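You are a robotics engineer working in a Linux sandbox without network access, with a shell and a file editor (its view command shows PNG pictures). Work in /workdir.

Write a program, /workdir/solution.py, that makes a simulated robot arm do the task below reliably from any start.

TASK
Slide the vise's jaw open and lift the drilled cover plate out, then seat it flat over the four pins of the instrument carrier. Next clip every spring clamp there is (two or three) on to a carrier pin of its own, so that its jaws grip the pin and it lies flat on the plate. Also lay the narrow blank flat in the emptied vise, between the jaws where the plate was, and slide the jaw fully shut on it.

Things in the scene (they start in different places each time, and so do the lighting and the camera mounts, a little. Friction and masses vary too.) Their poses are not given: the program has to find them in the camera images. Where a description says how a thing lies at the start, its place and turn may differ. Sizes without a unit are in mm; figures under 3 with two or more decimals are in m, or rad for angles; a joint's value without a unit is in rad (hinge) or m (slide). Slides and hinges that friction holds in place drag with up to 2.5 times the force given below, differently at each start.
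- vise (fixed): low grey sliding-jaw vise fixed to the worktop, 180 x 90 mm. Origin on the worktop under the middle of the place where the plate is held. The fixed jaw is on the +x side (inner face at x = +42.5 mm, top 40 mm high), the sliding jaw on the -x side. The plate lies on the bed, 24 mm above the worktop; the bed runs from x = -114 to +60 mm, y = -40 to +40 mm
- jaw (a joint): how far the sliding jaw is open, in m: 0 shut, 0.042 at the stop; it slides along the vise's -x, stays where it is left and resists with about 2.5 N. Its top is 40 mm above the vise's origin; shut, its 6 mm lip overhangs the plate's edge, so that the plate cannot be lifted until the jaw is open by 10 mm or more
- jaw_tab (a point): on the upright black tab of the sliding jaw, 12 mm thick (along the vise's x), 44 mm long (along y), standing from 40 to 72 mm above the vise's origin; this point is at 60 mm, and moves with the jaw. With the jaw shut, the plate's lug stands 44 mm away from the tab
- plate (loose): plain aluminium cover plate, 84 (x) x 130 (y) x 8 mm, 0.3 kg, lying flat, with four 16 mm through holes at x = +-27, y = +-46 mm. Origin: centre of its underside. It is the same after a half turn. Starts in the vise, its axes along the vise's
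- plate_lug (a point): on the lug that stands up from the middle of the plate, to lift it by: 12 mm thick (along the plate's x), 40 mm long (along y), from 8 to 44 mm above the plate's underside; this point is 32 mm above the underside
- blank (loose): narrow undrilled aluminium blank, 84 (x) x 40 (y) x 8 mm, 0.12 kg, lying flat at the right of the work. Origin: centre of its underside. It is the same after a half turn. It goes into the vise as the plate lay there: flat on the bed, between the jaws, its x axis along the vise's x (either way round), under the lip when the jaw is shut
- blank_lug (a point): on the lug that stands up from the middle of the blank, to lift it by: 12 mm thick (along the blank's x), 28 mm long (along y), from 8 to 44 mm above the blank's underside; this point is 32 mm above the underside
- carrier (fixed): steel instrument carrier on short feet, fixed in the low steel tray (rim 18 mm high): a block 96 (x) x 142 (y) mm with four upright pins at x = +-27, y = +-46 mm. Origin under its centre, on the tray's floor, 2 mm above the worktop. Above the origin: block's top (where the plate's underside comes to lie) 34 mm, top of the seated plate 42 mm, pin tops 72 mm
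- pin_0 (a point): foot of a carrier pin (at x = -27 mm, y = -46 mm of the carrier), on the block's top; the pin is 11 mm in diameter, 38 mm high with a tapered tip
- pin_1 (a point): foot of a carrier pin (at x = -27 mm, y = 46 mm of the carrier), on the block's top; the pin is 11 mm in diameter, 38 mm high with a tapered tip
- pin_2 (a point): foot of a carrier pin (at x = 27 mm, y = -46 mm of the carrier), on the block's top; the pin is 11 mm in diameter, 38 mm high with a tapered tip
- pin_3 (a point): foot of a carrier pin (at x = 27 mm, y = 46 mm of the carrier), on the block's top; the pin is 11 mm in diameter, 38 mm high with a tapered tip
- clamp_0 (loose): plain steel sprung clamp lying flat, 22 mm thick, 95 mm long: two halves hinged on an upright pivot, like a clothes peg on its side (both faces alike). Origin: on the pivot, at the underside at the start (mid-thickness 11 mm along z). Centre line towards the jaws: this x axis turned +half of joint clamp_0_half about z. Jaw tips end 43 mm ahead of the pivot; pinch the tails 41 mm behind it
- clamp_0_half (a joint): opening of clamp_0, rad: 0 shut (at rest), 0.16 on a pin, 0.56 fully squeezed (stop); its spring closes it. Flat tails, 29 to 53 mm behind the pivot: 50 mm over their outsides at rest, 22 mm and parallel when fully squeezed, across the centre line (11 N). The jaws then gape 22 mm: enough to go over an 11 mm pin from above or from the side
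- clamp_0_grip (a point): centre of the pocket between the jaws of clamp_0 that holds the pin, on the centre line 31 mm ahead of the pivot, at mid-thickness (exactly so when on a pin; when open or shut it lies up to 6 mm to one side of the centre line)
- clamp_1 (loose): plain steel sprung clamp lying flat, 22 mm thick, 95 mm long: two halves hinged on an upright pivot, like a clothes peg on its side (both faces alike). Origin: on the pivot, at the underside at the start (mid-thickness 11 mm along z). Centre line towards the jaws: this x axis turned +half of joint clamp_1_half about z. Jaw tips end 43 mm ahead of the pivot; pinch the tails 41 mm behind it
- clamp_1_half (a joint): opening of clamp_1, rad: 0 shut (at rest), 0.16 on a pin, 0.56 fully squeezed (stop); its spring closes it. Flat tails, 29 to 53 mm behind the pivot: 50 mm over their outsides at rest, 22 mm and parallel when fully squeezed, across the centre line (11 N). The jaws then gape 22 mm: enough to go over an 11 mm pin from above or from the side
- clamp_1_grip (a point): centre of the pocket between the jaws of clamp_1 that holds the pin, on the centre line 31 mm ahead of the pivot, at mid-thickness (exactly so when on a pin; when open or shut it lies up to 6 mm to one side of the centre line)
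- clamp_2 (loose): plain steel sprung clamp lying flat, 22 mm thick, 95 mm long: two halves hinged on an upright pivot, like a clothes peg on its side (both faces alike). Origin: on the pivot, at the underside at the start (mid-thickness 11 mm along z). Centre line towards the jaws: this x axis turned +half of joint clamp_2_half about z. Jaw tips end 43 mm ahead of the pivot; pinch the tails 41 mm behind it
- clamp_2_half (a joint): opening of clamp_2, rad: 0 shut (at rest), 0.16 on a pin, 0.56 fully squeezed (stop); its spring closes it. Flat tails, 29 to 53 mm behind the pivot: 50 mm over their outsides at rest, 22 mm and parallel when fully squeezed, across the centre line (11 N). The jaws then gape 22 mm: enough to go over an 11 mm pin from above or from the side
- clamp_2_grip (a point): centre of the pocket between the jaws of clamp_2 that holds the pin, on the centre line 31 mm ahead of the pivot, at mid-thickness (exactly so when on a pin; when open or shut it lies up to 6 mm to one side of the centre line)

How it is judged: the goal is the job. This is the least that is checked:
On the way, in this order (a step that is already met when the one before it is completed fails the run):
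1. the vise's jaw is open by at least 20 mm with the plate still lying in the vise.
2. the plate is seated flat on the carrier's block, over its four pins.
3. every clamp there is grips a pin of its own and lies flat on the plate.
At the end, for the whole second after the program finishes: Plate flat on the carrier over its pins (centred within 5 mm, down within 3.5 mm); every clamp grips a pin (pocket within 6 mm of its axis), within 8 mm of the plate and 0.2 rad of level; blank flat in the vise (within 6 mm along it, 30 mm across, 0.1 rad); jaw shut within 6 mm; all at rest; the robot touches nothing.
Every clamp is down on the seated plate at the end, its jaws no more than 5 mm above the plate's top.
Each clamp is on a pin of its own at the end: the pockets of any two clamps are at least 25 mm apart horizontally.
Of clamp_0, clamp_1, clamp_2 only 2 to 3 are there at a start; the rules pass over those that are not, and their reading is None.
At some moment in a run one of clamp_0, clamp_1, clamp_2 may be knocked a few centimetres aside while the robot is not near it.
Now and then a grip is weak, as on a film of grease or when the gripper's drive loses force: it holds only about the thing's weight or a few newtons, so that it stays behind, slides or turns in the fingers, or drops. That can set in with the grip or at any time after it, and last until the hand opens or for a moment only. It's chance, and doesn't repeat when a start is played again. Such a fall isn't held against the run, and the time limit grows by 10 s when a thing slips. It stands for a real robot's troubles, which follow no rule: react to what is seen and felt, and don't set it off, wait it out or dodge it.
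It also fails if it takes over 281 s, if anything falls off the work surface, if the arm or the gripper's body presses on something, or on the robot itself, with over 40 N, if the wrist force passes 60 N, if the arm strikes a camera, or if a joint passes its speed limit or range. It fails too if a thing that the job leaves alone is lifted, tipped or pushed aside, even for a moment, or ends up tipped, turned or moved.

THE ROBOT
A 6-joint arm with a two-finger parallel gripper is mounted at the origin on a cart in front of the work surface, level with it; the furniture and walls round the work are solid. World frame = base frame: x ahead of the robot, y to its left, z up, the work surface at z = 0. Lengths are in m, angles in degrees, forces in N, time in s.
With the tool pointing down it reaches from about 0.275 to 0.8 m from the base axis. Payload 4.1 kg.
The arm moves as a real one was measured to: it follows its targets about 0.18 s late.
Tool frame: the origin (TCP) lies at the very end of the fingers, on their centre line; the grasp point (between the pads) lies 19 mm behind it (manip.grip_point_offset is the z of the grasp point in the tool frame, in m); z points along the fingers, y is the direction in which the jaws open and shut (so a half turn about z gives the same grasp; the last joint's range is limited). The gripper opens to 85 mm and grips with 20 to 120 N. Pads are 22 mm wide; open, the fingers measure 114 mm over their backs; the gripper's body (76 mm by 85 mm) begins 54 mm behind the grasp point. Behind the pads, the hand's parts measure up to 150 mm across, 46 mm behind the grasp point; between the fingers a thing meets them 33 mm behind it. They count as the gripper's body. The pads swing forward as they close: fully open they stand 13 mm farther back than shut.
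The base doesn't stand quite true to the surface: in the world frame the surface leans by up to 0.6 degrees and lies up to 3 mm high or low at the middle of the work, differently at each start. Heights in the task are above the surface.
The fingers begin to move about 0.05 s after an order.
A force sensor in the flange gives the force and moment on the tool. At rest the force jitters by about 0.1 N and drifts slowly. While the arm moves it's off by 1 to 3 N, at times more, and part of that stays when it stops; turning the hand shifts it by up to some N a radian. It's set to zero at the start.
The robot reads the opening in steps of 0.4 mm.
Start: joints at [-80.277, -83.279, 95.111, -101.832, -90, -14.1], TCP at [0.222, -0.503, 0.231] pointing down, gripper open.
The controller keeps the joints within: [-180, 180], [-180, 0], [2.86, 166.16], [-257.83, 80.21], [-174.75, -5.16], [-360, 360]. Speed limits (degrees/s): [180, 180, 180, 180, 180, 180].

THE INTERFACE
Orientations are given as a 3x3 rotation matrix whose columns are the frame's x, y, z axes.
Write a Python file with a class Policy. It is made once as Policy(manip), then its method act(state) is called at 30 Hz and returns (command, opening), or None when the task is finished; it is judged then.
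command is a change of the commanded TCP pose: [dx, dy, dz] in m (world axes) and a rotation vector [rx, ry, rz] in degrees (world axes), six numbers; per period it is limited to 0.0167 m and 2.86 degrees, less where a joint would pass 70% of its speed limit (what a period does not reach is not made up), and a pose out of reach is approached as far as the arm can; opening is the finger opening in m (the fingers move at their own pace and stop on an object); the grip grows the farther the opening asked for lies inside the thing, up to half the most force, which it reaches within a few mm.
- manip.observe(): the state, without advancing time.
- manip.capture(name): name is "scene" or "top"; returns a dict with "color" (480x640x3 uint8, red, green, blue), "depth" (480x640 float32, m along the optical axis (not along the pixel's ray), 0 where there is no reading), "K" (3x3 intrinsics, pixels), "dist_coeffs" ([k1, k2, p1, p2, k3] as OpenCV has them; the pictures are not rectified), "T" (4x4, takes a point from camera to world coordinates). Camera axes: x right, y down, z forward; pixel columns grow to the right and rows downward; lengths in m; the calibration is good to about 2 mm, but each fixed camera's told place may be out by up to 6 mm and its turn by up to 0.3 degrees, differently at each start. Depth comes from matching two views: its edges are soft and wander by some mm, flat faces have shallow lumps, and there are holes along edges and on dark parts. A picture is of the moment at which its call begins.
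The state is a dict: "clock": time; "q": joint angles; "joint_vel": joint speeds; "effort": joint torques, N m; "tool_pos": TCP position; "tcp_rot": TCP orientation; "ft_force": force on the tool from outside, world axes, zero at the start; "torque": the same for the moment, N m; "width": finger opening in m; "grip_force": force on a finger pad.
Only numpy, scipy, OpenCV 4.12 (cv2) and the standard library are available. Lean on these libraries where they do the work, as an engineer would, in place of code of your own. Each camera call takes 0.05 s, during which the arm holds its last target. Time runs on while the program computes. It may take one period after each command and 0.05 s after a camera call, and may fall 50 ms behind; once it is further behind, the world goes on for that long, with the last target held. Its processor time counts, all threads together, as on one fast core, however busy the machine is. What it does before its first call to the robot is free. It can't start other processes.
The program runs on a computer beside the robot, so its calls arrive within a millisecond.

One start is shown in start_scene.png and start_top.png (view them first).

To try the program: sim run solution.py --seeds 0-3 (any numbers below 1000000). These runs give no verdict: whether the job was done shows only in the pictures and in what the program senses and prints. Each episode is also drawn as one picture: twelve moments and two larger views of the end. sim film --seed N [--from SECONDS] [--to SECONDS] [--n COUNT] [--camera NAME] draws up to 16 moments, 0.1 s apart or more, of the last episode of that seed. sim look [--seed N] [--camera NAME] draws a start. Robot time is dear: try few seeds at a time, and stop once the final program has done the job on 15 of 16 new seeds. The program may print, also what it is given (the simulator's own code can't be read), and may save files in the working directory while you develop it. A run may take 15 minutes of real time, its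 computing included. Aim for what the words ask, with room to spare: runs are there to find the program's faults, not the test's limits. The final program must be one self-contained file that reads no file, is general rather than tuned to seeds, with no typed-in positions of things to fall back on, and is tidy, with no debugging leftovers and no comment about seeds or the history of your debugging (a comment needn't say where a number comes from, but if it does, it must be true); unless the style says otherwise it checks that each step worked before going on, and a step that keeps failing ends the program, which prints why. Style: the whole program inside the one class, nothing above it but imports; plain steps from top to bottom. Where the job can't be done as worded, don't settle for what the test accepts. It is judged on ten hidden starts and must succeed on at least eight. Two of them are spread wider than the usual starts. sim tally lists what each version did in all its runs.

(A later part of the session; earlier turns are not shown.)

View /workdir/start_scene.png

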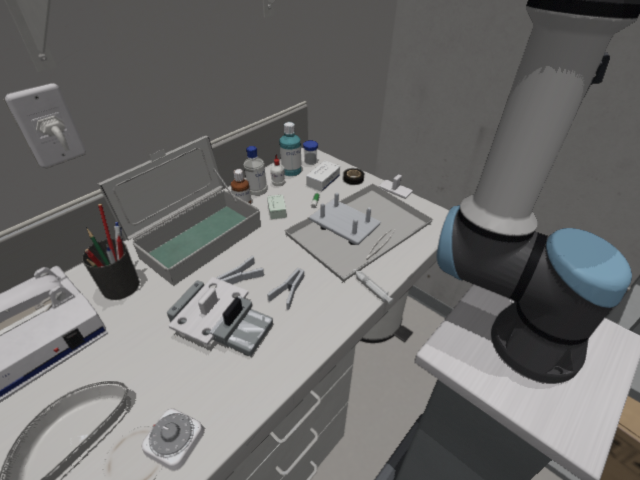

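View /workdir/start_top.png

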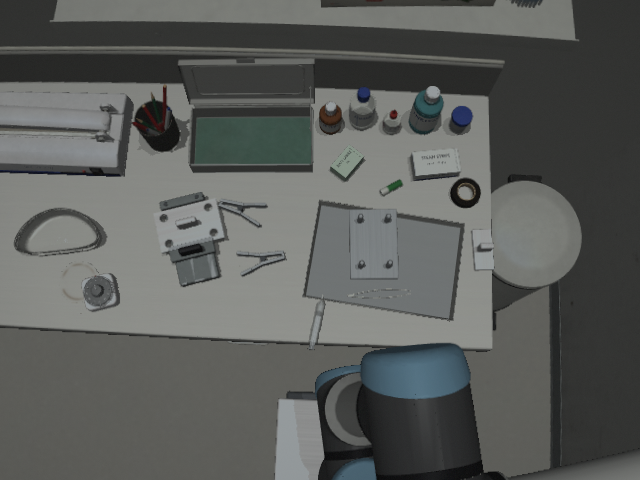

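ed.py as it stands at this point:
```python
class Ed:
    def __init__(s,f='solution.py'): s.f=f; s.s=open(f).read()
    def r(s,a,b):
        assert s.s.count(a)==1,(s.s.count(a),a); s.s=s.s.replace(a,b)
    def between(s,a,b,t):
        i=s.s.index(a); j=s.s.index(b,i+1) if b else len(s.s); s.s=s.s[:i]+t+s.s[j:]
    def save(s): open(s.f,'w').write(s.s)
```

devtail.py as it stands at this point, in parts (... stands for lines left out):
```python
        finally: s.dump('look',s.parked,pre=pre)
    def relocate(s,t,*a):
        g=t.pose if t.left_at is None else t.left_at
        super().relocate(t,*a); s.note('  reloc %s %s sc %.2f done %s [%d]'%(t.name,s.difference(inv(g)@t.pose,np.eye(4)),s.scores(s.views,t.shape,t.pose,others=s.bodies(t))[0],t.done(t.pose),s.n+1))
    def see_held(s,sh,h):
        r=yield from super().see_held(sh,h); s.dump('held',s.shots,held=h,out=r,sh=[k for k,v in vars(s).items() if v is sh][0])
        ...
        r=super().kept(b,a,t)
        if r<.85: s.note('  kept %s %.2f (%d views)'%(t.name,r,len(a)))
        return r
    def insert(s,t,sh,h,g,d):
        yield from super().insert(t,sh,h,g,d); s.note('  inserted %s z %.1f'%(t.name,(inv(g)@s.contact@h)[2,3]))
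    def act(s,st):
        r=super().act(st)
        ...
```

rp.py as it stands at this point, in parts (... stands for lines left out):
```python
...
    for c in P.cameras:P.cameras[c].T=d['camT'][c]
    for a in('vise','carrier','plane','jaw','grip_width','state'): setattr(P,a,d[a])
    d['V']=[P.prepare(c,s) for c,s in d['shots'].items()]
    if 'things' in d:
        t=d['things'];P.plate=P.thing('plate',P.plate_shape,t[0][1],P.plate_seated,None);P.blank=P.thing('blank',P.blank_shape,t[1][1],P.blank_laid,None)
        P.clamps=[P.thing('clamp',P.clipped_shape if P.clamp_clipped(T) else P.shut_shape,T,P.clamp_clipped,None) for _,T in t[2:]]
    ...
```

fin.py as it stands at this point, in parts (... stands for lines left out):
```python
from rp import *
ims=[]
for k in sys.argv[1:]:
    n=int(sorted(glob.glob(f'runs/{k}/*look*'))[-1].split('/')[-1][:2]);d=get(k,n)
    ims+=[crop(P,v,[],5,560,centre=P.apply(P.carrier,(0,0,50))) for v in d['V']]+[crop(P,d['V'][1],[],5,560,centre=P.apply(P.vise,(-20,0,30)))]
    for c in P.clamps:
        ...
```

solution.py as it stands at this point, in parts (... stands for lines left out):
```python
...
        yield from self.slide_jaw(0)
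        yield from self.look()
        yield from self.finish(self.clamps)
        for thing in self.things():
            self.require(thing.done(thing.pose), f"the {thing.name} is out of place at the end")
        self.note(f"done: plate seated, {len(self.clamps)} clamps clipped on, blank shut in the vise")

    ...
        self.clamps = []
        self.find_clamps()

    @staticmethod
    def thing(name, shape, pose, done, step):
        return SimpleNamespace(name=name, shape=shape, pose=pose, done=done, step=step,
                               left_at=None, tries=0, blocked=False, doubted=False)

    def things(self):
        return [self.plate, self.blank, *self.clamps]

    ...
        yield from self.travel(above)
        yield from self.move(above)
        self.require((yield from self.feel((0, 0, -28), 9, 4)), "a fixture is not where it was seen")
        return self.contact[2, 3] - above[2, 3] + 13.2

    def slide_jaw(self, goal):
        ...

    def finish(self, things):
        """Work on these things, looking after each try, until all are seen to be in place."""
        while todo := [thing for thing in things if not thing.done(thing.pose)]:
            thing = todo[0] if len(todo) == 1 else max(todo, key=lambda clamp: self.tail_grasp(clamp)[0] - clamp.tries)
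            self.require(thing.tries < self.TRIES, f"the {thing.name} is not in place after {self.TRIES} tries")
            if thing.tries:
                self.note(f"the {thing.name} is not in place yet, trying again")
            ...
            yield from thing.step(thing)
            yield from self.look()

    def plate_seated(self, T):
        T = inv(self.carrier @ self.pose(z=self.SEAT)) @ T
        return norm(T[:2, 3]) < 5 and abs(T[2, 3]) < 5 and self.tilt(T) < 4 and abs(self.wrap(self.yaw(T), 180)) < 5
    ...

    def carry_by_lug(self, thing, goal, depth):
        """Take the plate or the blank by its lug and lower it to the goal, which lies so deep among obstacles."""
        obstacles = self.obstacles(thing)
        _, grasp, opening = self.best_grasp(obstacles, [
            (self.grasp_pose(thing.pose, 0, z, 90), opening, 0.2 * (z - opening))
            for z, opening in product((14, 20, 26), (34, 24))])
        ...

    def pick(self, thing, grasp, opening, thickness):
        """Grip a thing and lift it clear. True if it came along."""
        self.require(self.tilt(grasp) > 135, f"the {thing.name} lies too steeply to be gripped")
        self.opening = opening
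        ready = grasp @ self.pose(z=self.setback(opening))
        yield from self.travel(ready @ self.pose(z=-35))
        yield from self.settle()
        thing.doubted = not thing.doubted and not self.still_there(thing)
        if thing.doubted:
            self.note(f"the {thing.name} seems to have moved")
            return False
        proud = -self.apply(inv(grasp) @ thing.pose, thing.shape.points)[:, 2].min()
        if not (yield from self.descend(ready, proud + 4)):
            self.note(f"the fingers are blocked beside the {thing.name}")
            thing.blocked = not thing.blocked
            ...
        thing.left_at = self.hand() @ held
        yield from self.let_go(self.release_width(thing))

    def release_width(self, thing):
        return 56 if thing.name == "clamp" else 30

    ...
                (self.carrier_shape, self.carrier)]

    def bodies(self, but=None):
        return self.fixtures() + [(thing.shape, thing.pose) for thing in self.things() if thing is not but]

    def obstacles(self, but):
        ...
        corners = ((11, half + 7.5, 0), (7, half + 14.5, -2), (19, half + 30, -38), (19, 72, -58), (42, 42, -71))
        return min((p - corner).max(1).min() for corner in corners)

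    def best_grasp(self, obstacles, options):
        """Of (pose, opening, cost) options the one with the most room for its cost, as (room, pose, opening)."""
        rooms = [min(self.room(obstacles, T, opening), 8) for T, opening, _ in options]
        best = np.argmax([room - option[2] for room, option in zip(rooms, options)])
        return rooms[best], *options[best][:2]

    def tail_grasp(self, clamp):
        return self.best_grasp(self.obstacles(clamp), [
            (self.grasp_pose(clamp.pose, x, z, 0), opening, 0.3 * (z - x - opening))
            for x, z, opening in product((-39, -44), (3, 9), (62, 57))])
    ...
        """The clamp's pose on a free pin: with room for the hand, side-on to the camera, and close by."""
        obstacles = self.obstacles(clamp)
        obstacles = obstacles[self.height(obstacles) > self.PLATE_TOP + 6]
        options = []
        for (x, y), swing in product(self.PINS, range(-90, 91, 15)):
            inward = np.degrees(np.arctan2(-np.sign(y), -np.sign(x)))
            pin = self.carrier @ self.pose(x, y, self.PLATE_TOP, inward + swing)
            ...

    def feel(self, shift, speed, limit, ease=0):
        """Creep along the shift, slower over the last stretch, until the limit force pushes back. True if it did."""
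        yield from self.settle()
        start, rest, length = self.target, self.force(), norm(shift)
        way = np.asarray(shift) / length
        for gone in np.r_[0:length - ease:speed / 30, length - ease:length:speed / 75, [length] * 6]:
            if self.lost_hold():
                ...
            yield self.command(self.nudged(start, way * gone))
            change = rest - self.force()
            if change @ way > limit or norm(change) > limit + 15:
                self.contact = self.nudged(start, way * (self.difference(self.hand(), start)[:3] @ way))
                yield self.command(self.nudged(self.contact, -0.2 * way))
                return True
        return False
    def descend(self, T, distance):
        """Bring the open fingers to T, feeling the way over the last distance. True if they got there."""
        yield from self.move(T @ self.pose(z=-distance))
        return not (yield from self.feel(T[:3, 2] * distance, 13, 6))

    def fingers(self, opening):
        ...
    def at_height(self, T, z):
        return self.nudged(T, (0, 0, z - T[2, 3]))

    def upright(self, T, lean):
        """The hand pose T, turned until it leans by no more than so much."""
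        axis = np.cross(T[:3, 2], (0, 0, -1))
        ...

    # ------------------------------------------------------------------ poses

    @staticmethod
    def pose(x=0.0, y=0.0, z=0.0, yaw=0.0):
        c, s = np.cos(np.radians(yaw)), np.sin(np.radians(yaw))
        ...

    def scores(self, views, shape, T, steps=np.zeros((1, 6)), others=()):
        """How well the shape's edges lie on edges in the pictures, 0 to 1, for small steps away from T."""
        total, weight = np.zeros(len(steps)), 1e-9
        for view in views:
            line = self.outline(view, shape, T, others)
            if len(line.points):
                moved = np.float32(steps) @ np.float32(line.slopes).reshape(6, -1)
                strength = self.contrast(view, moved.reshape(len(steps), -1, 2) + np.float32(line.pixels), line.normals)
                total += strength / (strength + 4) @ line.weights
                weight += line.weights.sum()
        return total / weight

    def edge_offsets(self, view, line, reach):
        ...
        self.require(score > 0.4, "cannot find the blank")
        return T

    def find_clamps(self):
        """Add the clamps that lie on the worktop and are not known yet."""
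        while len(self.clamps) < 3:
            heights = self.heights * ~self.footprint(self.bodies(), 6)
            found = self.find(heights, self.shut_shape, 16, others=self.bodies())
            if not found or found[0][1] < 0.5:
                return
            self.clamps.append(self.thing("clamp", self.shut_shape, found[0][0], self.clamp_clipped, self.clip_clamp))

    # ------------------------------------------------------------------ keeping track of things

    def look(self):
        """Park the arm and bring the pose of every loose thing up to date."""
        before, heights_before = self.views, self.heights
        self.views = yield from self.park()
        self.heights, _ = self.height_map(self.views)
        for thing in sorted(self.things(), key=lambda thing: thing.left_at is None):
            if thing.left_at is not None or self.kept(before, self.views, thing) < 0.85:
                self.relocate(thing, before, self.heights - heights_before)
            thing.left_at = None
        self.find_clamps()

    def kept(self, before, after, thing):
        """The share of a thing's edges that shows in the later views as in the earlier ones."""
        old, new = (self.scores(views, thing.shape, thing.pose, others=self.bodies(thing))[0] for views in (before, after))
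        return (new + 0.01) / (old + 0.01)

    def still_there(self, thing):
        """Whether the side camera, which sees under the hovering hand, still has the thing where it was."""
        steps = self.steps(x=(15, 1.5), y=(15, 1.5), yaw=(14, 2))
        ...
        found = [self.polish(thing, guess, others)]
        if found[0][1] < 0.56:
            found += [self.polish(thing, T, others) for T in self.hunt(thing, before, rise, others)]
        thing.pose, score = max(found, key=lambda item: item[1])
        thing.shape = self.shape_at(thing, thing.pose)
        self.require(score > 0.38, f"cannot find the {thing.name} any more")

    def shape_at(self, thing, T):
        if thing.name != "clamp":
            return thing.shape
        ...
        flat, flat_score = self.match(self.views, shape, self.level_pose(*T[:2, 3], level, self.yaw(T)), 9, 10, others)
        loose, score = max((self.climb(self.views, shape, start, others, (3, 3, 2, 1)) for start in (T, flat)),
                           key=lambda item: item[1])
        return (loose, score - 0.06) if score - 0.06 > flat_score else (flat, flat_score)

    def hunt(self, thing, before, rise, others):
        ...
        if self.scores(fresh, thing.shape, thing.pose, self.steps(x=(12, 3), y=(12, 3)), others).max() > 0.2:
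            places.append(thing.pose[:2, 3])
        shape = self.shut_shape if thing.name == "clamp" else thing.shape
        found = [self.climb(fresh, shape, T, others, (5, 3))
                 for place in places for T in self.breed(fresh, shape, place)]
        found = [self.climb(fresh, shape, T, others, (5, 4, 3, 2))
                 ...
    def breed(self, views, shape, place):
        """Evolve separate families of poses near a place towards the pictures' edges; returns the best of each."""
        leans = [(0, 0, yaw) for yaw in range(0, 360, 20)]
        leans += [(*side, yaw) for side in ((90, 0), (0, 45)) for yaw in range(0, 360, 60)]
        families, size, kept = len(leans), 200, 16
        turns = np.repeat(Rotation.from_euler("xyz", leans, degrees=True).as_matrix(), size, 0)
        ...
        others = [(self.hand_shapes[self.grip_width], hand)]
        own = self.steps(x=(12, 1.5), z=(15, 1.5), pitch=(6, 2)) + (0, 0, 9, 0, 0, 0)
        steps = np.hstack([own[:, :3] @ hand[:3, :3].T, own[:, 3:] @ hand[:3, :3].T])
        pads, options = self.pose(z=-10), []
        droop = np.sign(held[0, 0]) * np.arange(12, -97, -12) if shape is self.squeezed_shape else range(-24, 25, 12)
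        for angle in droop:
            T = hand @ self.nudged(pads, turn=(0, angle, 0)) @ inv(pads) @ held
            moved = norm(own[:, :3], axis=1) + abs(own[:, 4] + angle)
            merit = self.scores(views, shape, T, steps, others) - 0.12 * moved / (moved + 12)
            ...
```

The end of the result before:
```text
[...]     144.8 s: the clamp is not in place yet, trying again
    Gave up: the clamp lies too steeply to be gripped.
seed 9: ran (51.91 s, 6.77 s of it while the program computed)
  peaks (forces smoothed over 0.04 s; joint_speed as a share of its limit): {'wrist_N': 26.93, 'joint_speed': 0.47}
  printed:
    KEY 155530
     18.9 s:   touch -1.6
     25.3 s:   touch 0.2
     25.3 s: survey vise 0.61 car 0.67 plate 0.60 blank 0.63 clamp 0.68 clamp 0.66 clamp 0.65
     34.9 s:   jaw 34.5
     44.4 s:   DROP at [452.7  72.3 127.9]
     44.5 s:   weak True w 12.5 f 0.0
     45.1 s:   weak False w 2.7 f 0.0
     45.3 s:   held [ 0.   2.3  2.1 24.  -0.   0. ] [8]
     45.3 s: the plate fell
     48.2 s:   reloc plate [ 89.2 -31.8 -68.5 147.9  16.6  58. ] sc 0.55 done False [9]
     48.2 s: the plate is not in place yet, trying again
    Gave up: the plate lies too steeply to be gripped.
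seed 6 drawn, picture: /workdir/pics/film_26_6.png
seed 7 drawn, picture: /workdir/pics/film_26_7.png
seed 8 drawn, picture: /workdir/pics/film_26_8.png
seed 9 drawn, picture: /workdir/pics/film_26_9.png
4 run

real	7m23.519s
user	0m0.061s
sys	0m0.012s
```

```bash
cd /workdir; export OPENBLAS_NUM_THREADS=1; python3 - <<'E'
from rp import *
ims=[]
for k,n in(('166303',9),('167114',9),('152331',8),('152331',14),('155530',9)): ims+=show(k,n)
d=get('166303',9);ims+=[crop(P,v,[],3,480,centre=P.carrier[:3,3]) for v in d['V']]
sheet(ims,4)
E
sim film --seed 7 --from 43.1 --to 44.2 --n 12 --camera scene; sim film --seed 4 --from 38.8 --to 40.4 --n 12 --camera scene
```

View /workdir/a.png

```text
picture: /workdir/pics/part_1_7.png
picture: /workdir/pics/part_2_4.png
```

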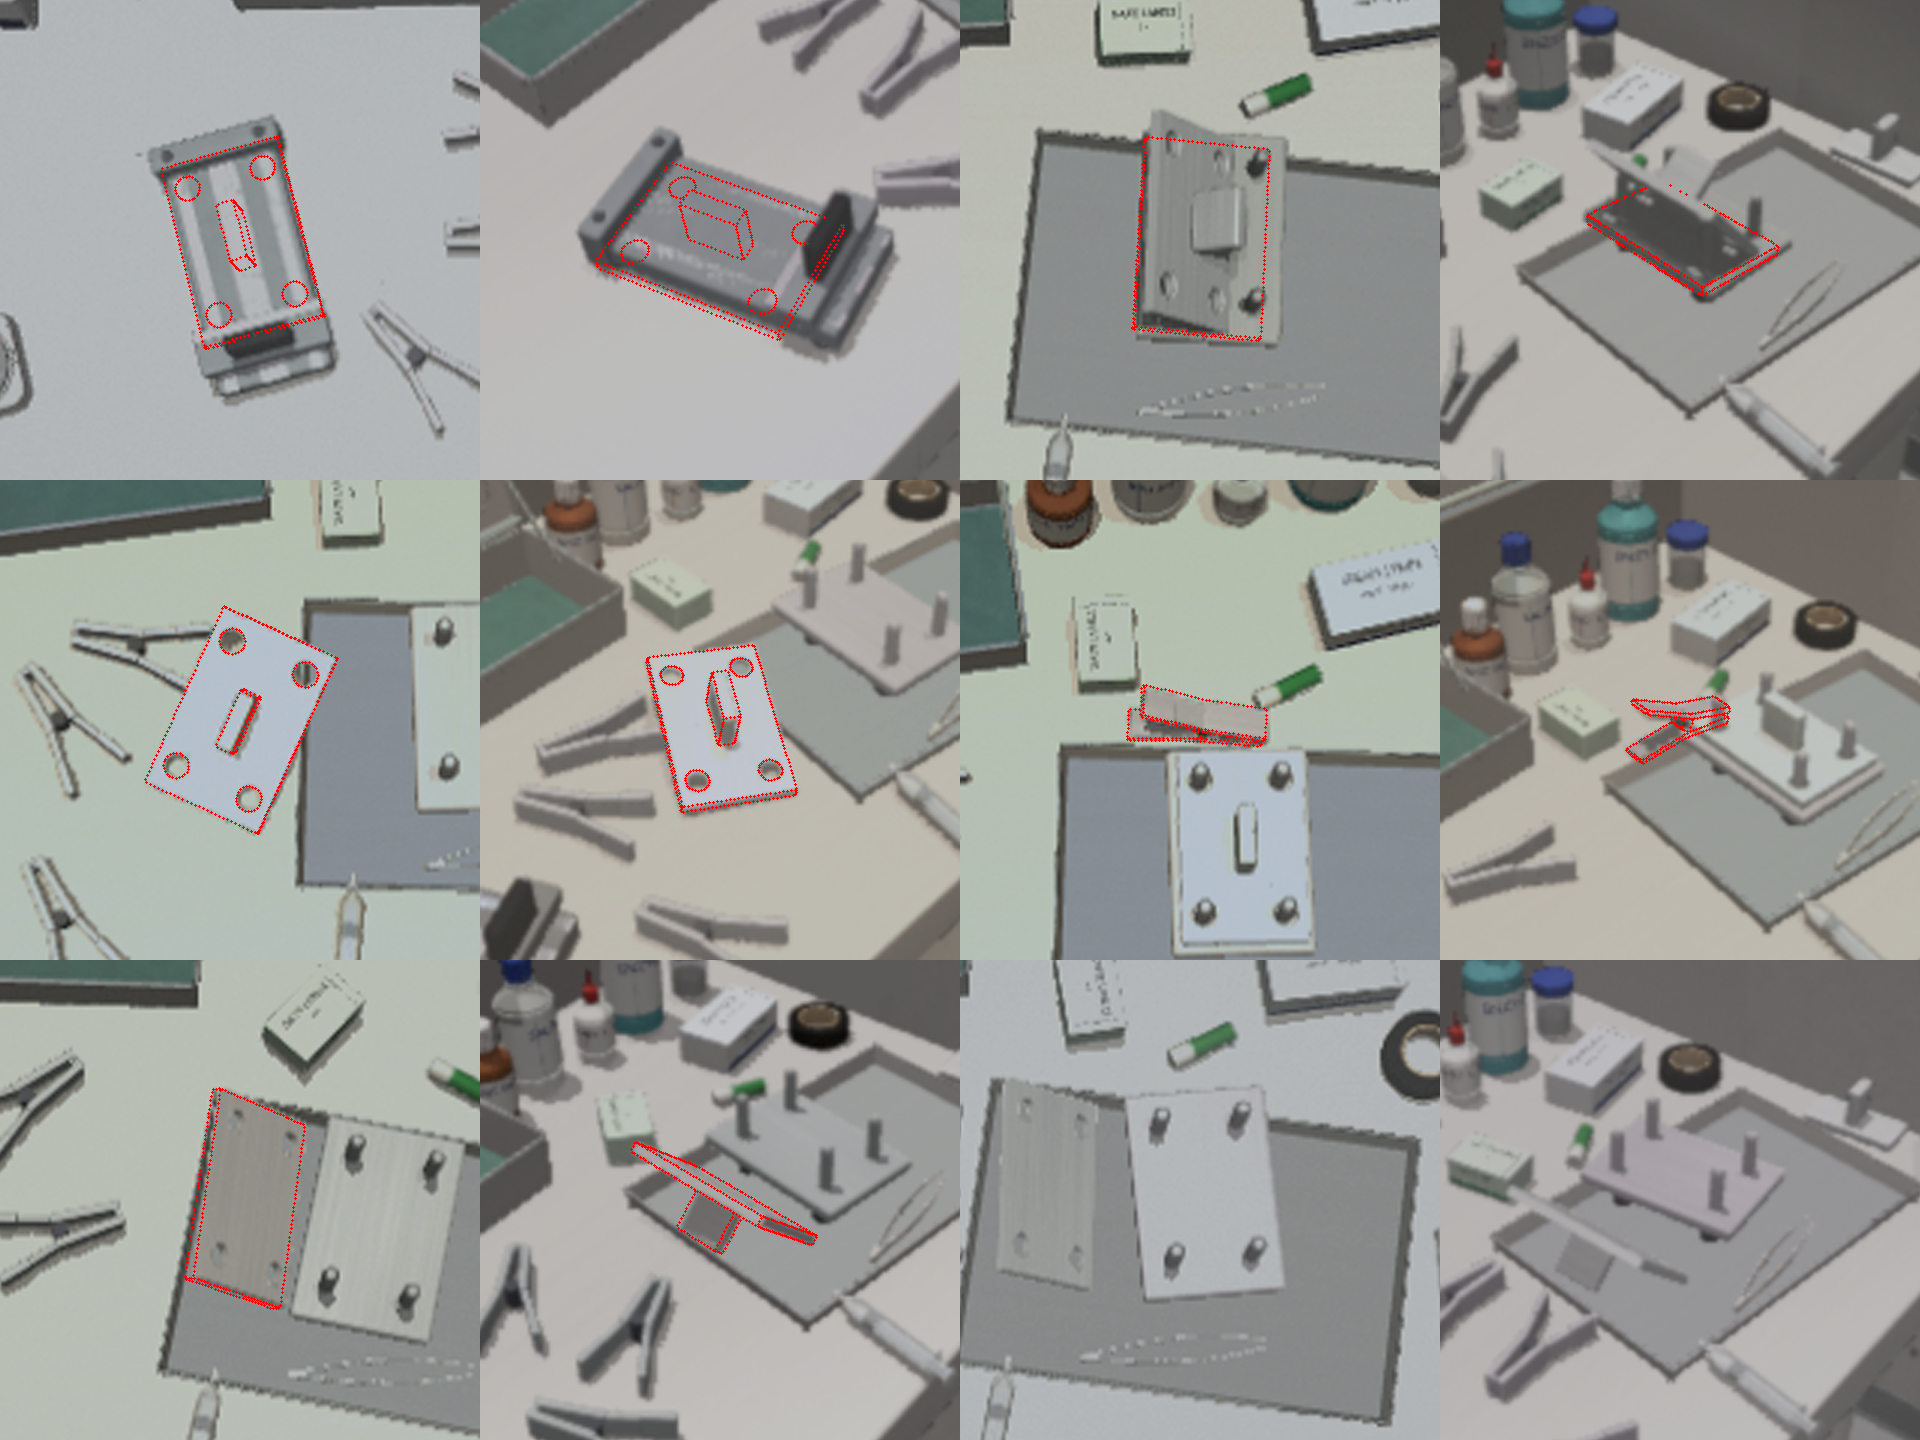

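```bash
cd /workdir; export OPENBLAS_NUM_THREADS=1; python3 - <<'E'
from ed import Ed
e=Ed()
e.r("self.require(thing.done(thing.pose), f\"the {thing.name} is out","self.require(self.in_place(thing), f\"the {thing.name} is out")
e.between("    @staticmethod\n    def thing(","    def things",'''    def thing(self, name, shape, pose, done, step):
        """A loose thing, with the test of whether it is in place and the step that takes it there."""
        score = self.scores(self.views, shape, pose, others=self.fixtures())[0]
        return SimpleNamespace(name=name, shape=shape, pose=pose, score=score, done=done, step=step,
                               seen=True, left_at=None, tries=0, blocked=False, doubted=False)

    @staticmethod
    def in_place(thing):
        return thing.seen and thing.done(thing.pose)

''')
e.between("        while todo :=","            self.require(thing.tries",'''        while todo := [thing for thing in things if not self.in_place(thing)]:
            seen = [thing for thing in todo if thing.seen]
            self.require(seen, f"cannot find the {todo[0].name} any more")
            thing = seen[0] if len(seen) == 1 else max(seen, key=self.priority)
''')
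e.r('''    def plate_seated(''','''    def priority(self, clamp):
        """A clamp that lies loose on the plate goes first, then the one with the most room at its tails."""
        return 30 * (self.height(clamp.pose[:3, 3]) > 35) + self.tail_grasp(clamp)[0] - clamp.tries

    def plate_seated(''')
e.between("        obstacles = self.obstacles(thing)\n        _, grasp","    def pick(",'''        self.require(self.tilt(thing.pose) < 115 and abs(thing.pose[2, 0]) < 0.87,
                     f"the {thing.name} has fallen over so that its lug cannot be gripped")
        _, grasp, opening = self.best_grasp(thing, [
            (self.grasp_pose(thing.pose, 0, z, 90), opening, 0.2 * (z - opening))
            for z, opening in product((14, 20, 26), (34, 26))])
        if not (yield from self.pick(thing, grasp, opening, 11)):
            return
        held = self.squared(inv(grasp) @ thing.pose)
        goal = min((goal, goal @ self.pose(yaw=180)), key=lambda T: norm(self.difference(T, thing.pose)[3:]))
        if self.can_place(goal, held):
            yield from self.move(self.at_height(goal @ inv(held), self.CLEAR))
            held = yield from self.see_held(thing.shape, held)
        yield from self.insert(thing, thing.shape, held, goal, depth)

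    def clip_clamp(self, clamp):
        """Squeeze a clamp open by its tails and lower it over a free pin."""
        if abs(clamp.pose[2, 1]) > 0.75:
            yield from self.topple_clamp(clamp)
            return
        room, grasp, opening = self.tail_grasp(clamp)
        if room < 1 or clamp.blocked:
            yield from self.free_clamp(clamp)
            return
        goal = self.pin_goal(clamp)
        if not (yield from self.pick(clamp, grasp, opening, 20)):
            return
        held = self.squared(inv(grasp) @ clamp.pose @ self.pose(self.SQUEEZE_ADVANCE))
        over_pin = goal @ self.pose(z=50) @ inv(held)
        turned = self.nudged(over_pin, self.target[:3, 3] - over_pin[:3, 3])
        for stop in (turned, over_pin):
            if self.can_place(goal, held):
                yield from self.move(stop)
                held = yield from self.see_held(self.squeezed_shape, held)
        yield from self.insert(clamp, self.squeezed_shape, held, goal, self.PIN_TOP - self.PLATE_TOP)

    def free_clamp(self, clamp):
        """Take a clamp by its waist or jaws to a place where its tails can be reached."""
        _, grasp, opening = self.best_grasp(clamp, [
            (self.grasp_pose(clamp.pose, x, z, 0), 32, 0.05 * x + 0.2 * z)
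            for x, z in product((10, 20, 30), (4, 9, 14))])
        if (yield from self.pick(clamp, grasp, opening, 20)):
            yield from self.set_aside(clamp, self.squared(inv(grasp) @ clamp.pose))

    def topple_clamp(self, clamp):
        """Take a clamp that stands on its side by its flat faces, and tip it out over a bare spot."""
        on_side = max((clamp.pose @ self.nudged(self.pose(z=11), turn=(roll, 0, 0)) for roll in (90, -90)),
                      key=lambda T: T[2, 2])
        _, grasp, opening = self.best_grasp(clamp, [
            (self.grasp_pose(on_side, x, z, 0), 36, 0.05 * abs(x) + 0.3 * z)
            for x, z in product((0, -15, 15), (-5, 0))])
        if not (yield from self.pick(clamp, grasp, opening, 20)):
            return
        self.note("laying the clamp flat again")
        spot, obstacles = self.bare_spot(clamp), self.obstacles(clamp)
        outward = np.degrees(np.arctan2(spot[1], spot[0]))
        options = [self.grasp_pose(self.level_pose(*spot, z, outward + heading)
                                   @ self.nudged(self.pose(), turn=(0, -55, 0)), 0, 0, 90)
                   for z, heading in product(range(35, 100, 10), (70, 100, -90))]
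        hand = max(options, key=lambda T: min(self.room(obstacles, T, 40), 10))
        yield from self.travel(hand)
        yield from self.move(hand, 120)
        yield from self.let_go(40)
        yield from self.wait(0.5)

''')
e.r('''        self.require(self.tilt(grasp) > 135, f"the {thing.name} lies too steeply to be gripped")\n''','')
e.r("self.descend(ready, proud + 4)","self.descend(ready, min(proud + 4, 40))")
e.between("    def insert(","    def release_width",'''    def squared(self, held):
        """A thing's pose in the hand once the pads have turned its gripped faces parallel to themselves."""
        normal = held[:3, abs(held[1, :3]).argmax()]
        axis = np.cross(normal * np.sign(normal[1]), (0, 1, 0))
        return self.about_pads(np.degrees(np.arcsin(norm(axis))) * axis / (norm(axis) + 1e-9)) @ held

    def about_pads(self, turn):
        """A turn about the part of the pads that does the gripping, in the hand's frame."""
        return self.nudged(self.pose(z=-10), turn=turn) @ self.pose(z=10)

    def can_place(self, goal, held):
        """Whether the thing is still held, and straight enough in the hand to be laid on the goal."""
        return self.holding() and self.tilt(goal @ inv(held)) > 165

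    def insert(self, thing, shape, held, goal, depth):
        """Lower the held thing until it is felt to rest on the goal, trying round about if it stops higher."""
        limit = 4 if thing.name == "clamp" else 7
        for x, y in ((0, 0), (2.5, 0), (-2.5, 0), (0, 2.5), (0, -2.5)):
            if not self.can_place(goal, held):
                break
            start = goal @ self.pose(x, y, depth + 5) @ inv(held)
            if start[2, 3] > self.target[2, 3]:
                yield from self.move(self.at_height(self.target, start[2, 3]), 40)
            yield from self.move(start, 50)
            stopped = yield from self.feel(-goal[:3, 2] * (depth + 8), 12, limit, ease=5.5)
            if not stopped or (inv(goal) @ self.target @ held)[2, 3] < 2.5:
                break
            held = yield from self.see_held(shape, held)
            gap = (inv(goal) @ self.target @ held)[2, 3]
            if gap < 3 and self.tilt(self.target @ held) < 4:
                break
            self.note(f"the {thing.name} stopped {gap:.0f} mm high")
        thing.left_at = self.target @ held
        if (inv(goal) @ thing.left_at)[2, 3] < depth - 8 and self.tilt(thing.left_at) < 15:
            yield from self.let_go(self.release_width(thing))
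        else:
            yield from self.set_aside(thing, held)

    def set_aside(self, thing, held):
        """Lay what is still between the fingers on a bare part of the worktop, as level as the hand allows."""
        self.grip_width = None
        yield from self.rise()
        if self.width() > 5:
            self.note(f"setting the {thing.name} down for a new grip")
            spot, obstacles = self.bare_spot(thing), self.obstacles(thing)
            options = [self.upright(self.level_pose(*spot, 0, yaw) @ inv(held)) for yaw in range(0, 360, 20)]
            hand = max(options, key=lambda T: min(self.room(obstacles, T, 62), 15)
                       - 0.03 * norm(self.difference(T, self.target)[3:]))
            yield from self.travel(hand)
            if self.width() > 5:
                self.grip_width = self.width()
                yield from self.feel((0, 0, 2 - self.height(self.target[:3, 3])), 14, 5)
        if self.width() <= 5:
            self.note(f"the {thing.name} fell")
        thing.left_at = self.target @ held
        yield from self.let_go(self.release_width(thing))

''')
e.between("    def best_grasp","    def tail_grasp",'''    def best_grasp(self, thing, options):
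        """Of (pose, opening, cost) options the one with the most room for its cost, as (room, pose, opening)."""
        obstacles, rated = self.obstacles(thing), []
        for T, opening, cost in options:
            T = self.upright(T)
            tips = self.apply(T, list(product((-11, 11), (-opening / 2 - 8, opening / 2 + 8), [0])))
            T[2, 3] += max(0, 2 - self.height(tips).min())
            room = min(self.room(obstacles, T, opening), 8)
            rated.append((room - cost, room, T, opening))
        return max(rated, key=lambda option: option[0])[1:]

''')
e.r("return self.best_grasp(self.obstacles(clamp), [","return self.best_grasp(clamp, [")
e.between("    def upright","    def rise",'''    def upright(self, T):
        """The hand pose T, turned about the pads until it leans by no more than 30 degrees."""
        axis = np.cross((0, 0, 1), -T[2, :3])
        return T @ self.about_pads(axis / (norm(axis) + 1e-9) * max(0, 150 - self.tilt(T)))

''')
e.r('''        return not (yield from self.feel(T[:3, 2] * distance, 13, 6))''','''        return not (yield from self.feel(T[:3, 2] * distance, 13, 6))''')
e.r("return self.contact[2, 3] - above[2, 3] + 13.2","return self.target[2, 3] - above[2, 3] + 13")
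e.r('''                self.contact = self.nudged(start, way * (self.difference(self.hand(), start)[:3] @ way))
                yield self.command(self.nudged(self.contact, -0.2 * way))''','''                reached = self.difference(self.hand(), start)[:3] @ way
                yield self.command(self.nudged(start, way * (reached - 0.2)))''')
e.between("        for thing in sorted(self.things()","    def still_there",'''        for thing in sorted(self.things(), key=lambda thing: thing.left_at is None):
            score = self.scores(self.views, thing.shape, thing.pose, others=self.bodies(thing))[0]
            if thing.left_at is not None or not thing.seen or score < thing.score - 0.08:
                self.relocate(thing, before, self.heights - heights_before)
            thing.left_at = None
        self.find_clamps()

''')
e.r("for thing in self.things() if thing is not but]","for thing in self.things()\n                                  if thing.seen and thing is not but]")
e.between("        thing.pose, score = max(found","    def shape_at",'''        T, score = max(found, key=lambda item: item[1])
        thing.seen = score > 0.4
        if thing.seen:
            if thing.name == "clamp" and T[2, 2] < 0:
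                T = T @ self.nudged(self.pose(z=22), turn=(180, 0, 0))
            thing.pose, thing.score, thing.shape = T, score, self.shape_at(thing, T)

    def possible(self, shape, T):
        """Whether the shape at T stays out of the worktop and the fixtures, and is no higher than depth shows."""
        points = self.apply(T, shape.skin[::5])
        heights = self.height(points)
        wrong = (heights < -4) | (heights > ndimage.maximum_filter(self.heights, 5)[tuple(self.cells(points)[0].T)] + 35)
        for fixture, place in self.fixtures():
            depths = self.apply(inv(place), points) @ fixture.planes[:, :3].T - fixture.planes[:, 3]
            wrong |= (np.maximum.reduceat(depths, fixture.starts, 1) < -2.5).any(1)
        return wrong.mean() < 0.06

''')
e.r('''        return (loose, score - 0.06) if score - 0.06 > flat_score else (flat, flat_score)''','''        return max((flat, flat_score * self.possible(shape, flat)),
                   (loose, (score - 0.06) * self.possible(shape, loose)), key=lambda item: item[1])''')
e.between("        found = [self.climb(fresh, shape, T, others, (5, 3))","    def breed",'''        poses = [T for place in places for T in self.breed(fresh, shape, place)]
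        for spreads, count in (((5, 3), 8), ((5, 4, 3, 2), 3)):
            found = sorted((self.climb(fresh, shape, T, others, spreads) for T in poses), key=lambda item: -item[1])
            poses = [T for T, _ in found if self.possible(shape, T)][:count]
        return poses

''')
e.r("for side in ((90, 0), (0, 45)) for yaw","for side in ((90, 0), (0, 45), (0, 135)) for yaw")
e.r('''        total, weight = np.zeros(len(steps)), 1e-9
        for view in views:
            line = self.outline(view, shape, T, others)
''','''        total, weight = np.zeros(len(steps)), 0
        for view in views:
            line = self.outline(view, shape, T, others)
            weight += max(line.weights.sum(), 0.2 * len(shape.points))
''')
e.r("                weight += line.weights.sum()\n","")
e.between("    def find_clamps","    # ----",'''    def find_clamps(self):
        """Find the clamps on the worktop that are not known yet, or have been lost from sight."""
        while sum(clamp.seen for clamp in self.clamps) < 3:
            heights = self.heights * ~self.footprint(self.bodies(), 6)
            found = self.find(heights, self.shut_shape, 16, others=self.bodies())
            if not found or found[0][1] < 0.52:
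                return
            clamp = self.thing("clamp", self.shut_shape, found[0][0], self.clamp_clipped, self.clip_clamp)
            lost = [i for i, known in enumerate(self.clamps) if not known.seen]
            if lost:
                clamp.tries = self.clamps.pop(lost[0]).tries
            self.clamps.append(clamp)

''')
e.r('''        yield from self.settle()
        views, hand =''','''        yield from self.settle()
        if not self.holding():
            return held
        views, hand =''')
e.r("        pads, options = self.pose(z=-10), []\n","        options = []\n")
e.r("hand @ self.nudged(pads, turn=(0, angle, 0)) @ inv(pads) @ held","hand @ self.about_pads((0, angle, 0)) @ held")
e.save()
e=Ed('devtail.py')
e.between("    def kept","    def insert","")
e.r("s.contact@h","t.left_at"); e.r("t.done(t.pose)","(t.seen,t.done(t.pose))")
e.save()
e=Ed('rp.py'); e.r("    if 'things' in d:","    P.views=d['V']\n    if 'things' in d:"); e.save()
E
cat > t7.py <<'E'
from rp import *
ims=[]
def redo(k,n):
    prev=max(int(f.split('/')[-1][:2]) for f in glob.glob(f'runs/{k}/*look*') if int(f.split('/')[-1][:2])<n)
    b=get(k,prev);T=(P.plate,P.blank,P.clamps);d=get(k,n);P.plate,P.blank,P.clamps=T
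    for t,p in zip(P.things(),d['pre']): t.left_at=p[2]
    h=[t for t in P.things() if t.left_at is not None]
    P.views=b['V'];P.heights,_=P.height_map(b['V'])
    def park():
        return d['V']
        yield
    P.park=park;t0=time.process_time();list(P.look())
    print(k,n,'%.1fs'%(time.process_time()-t0),[(t.name,bool(t.seen),round(float(t.score),2),int(P.tilt(t.pose))) for t in P.things()])
    return [crop(P,v,[(t.shape,t.pose)],3,480) for v in d['V'] for t in h]
sheet([im for a in sys.argv[1:] for n in a.split(':')[1].split(',') for im in redo(a.split(':')[0],int(n))],4)
E
python3 t7.py 166303:9 167114:9 152331:8,14 155530:9
cat > t8.py <<'E'
from rp import *
for k in sorted(os.listdir('runs')) if (os:=__import__('os')) else 0:
    d=get(k,7);P.heights,_=P.height_map(d['V'])
    f=P.find(P.heights*~P.footprint(P.bodies(),6),P.shut_shape,16,others=P.bodies())
    print(k,'false clamp %.2f'%f[0][1],'carrier top/scene',[P.difference(P.refine([v],P.carrier_shape,P.carrier,P.SLIDING),P.carrier)[[0,1,5]] for v in d['V']],'vise',[P.difference(P.refine([v],P.loaded_shape,P.vise,P.SLIDING),P.vise)[[0,1,5]] for v in d['V']])
E
python3 t8.py
```

View /workdir/a.png

```text
166303 9 6.2s [('plate', False, 0.59, 0), ('blank', True, 0.59, 0), ('clamp', True, 0.65, 0), ('clamp', True, 0.64, 0), ('clamp', True, 0.64, 0)]
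167114 9 12.2s [('plate', True, 0.44, 50), ('blank', True, 0.64, 0), ('clamp', True, 0.69, 0), ('clamp', True, 0.66, 0)]
152331 8 12.3s [('plate', True, 0.6, 14), ('blank', True, 0.63, 0), ('clamp', True, 0.68, 0), ('clamp', True, 0.62, 0), ('clamp', True, 0.62, 0)]
152331 14 11.6s [('plate', True, 0.69, 0), ('blank', True, 0.63, 0), ('clamp', True, 0.67, 0), ('clamp', False, 0.63, 0), ('clamp', True, 0.62, 0)]
155530 9 12.3s [('plate', True, 0.45, 135), ('blank', True, 0.63, 0), ('clamp', True, 0.68, 0), ('clamp', True, 0.66, 0), ('clamp', True, 0.65, 0)]
148960 false clamp 0.38 carrier top/scene [array([ 0.79, -1.29, -0.03]), array([-1.13,  1.3 , -0.01])] vise [array([ 0.33, -0.38,  0.31]), array([-0.35,  0.21, -0.11])]
152331 false clamp 0.33 carrier top/scene [array([ 0.59, -0.51,  0.08]), array([-1.61,  1.94, -0.15])] vise [array([ 0.03, -0.04,  0.3 ]), array([-0.01, -0.1 , -0.07])]
155530 false clamp 0.44 carrier top/scene [array([ 0.63, -0.63,  0.1 ]), array([-1.9 ,  2.51, -0.09])] vise [array([ 0.26, -0.15, -0.31]), array([-0.1 ,  0.02,  0.08])]
155946 false clamp 0.43 carrier top/scene [array([ 0.77, -0.19, -0.06]), array([-1.55,  0.9 ,  0.66])] vise [array([0.17, 0.32, 0.09]), array([-0.11, -0.21, -0.25])]
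160028 false clamp 0.40 carrier top/scene [array([ 0.13, -0.28,  0.03]), array([-0.73,  1.46, -0.01])] vise [array([ 0.23, -0.02,  0.07]), array([-0.18,  0.04, -0.1 ])]
166303 false clamp 0.41 carrier top/scene [array([ 0.53, -0.35,  0.06]), array([-2.02,  2.8 , -0.03])] vise [array([ 0.46, -0.32, -0.35]), array([-0.32,  0.14,  0.1 ])]
167114 false clamp 0.41 carrier top/scene [array([ 0.81, -0.55,  0.23]), array([-1.8 ,  1.92, -0.11])] vise [array([0.25, 0.82, 0.25]), array([-0.46,  0.07, -0.06])]
182192 false clamp 0.42 carrier top/scene [array([ 0.61, -0.41,  0.11]), array([-2.05,  2.59, -0.12])] vise [array([ 0.63, -0.29,  0.14]), array([-0.34,  0.21,  0.1 ])]
183261 false clamp 0.38 carrier top/scene [array([-0.01, -0.23, -0.21]), array([-0.1 ,  0.49,  0.27])] vise [array([ 0.23, -0.29,  0.14]), array([-0.48,  0.42, -0.31])]
```

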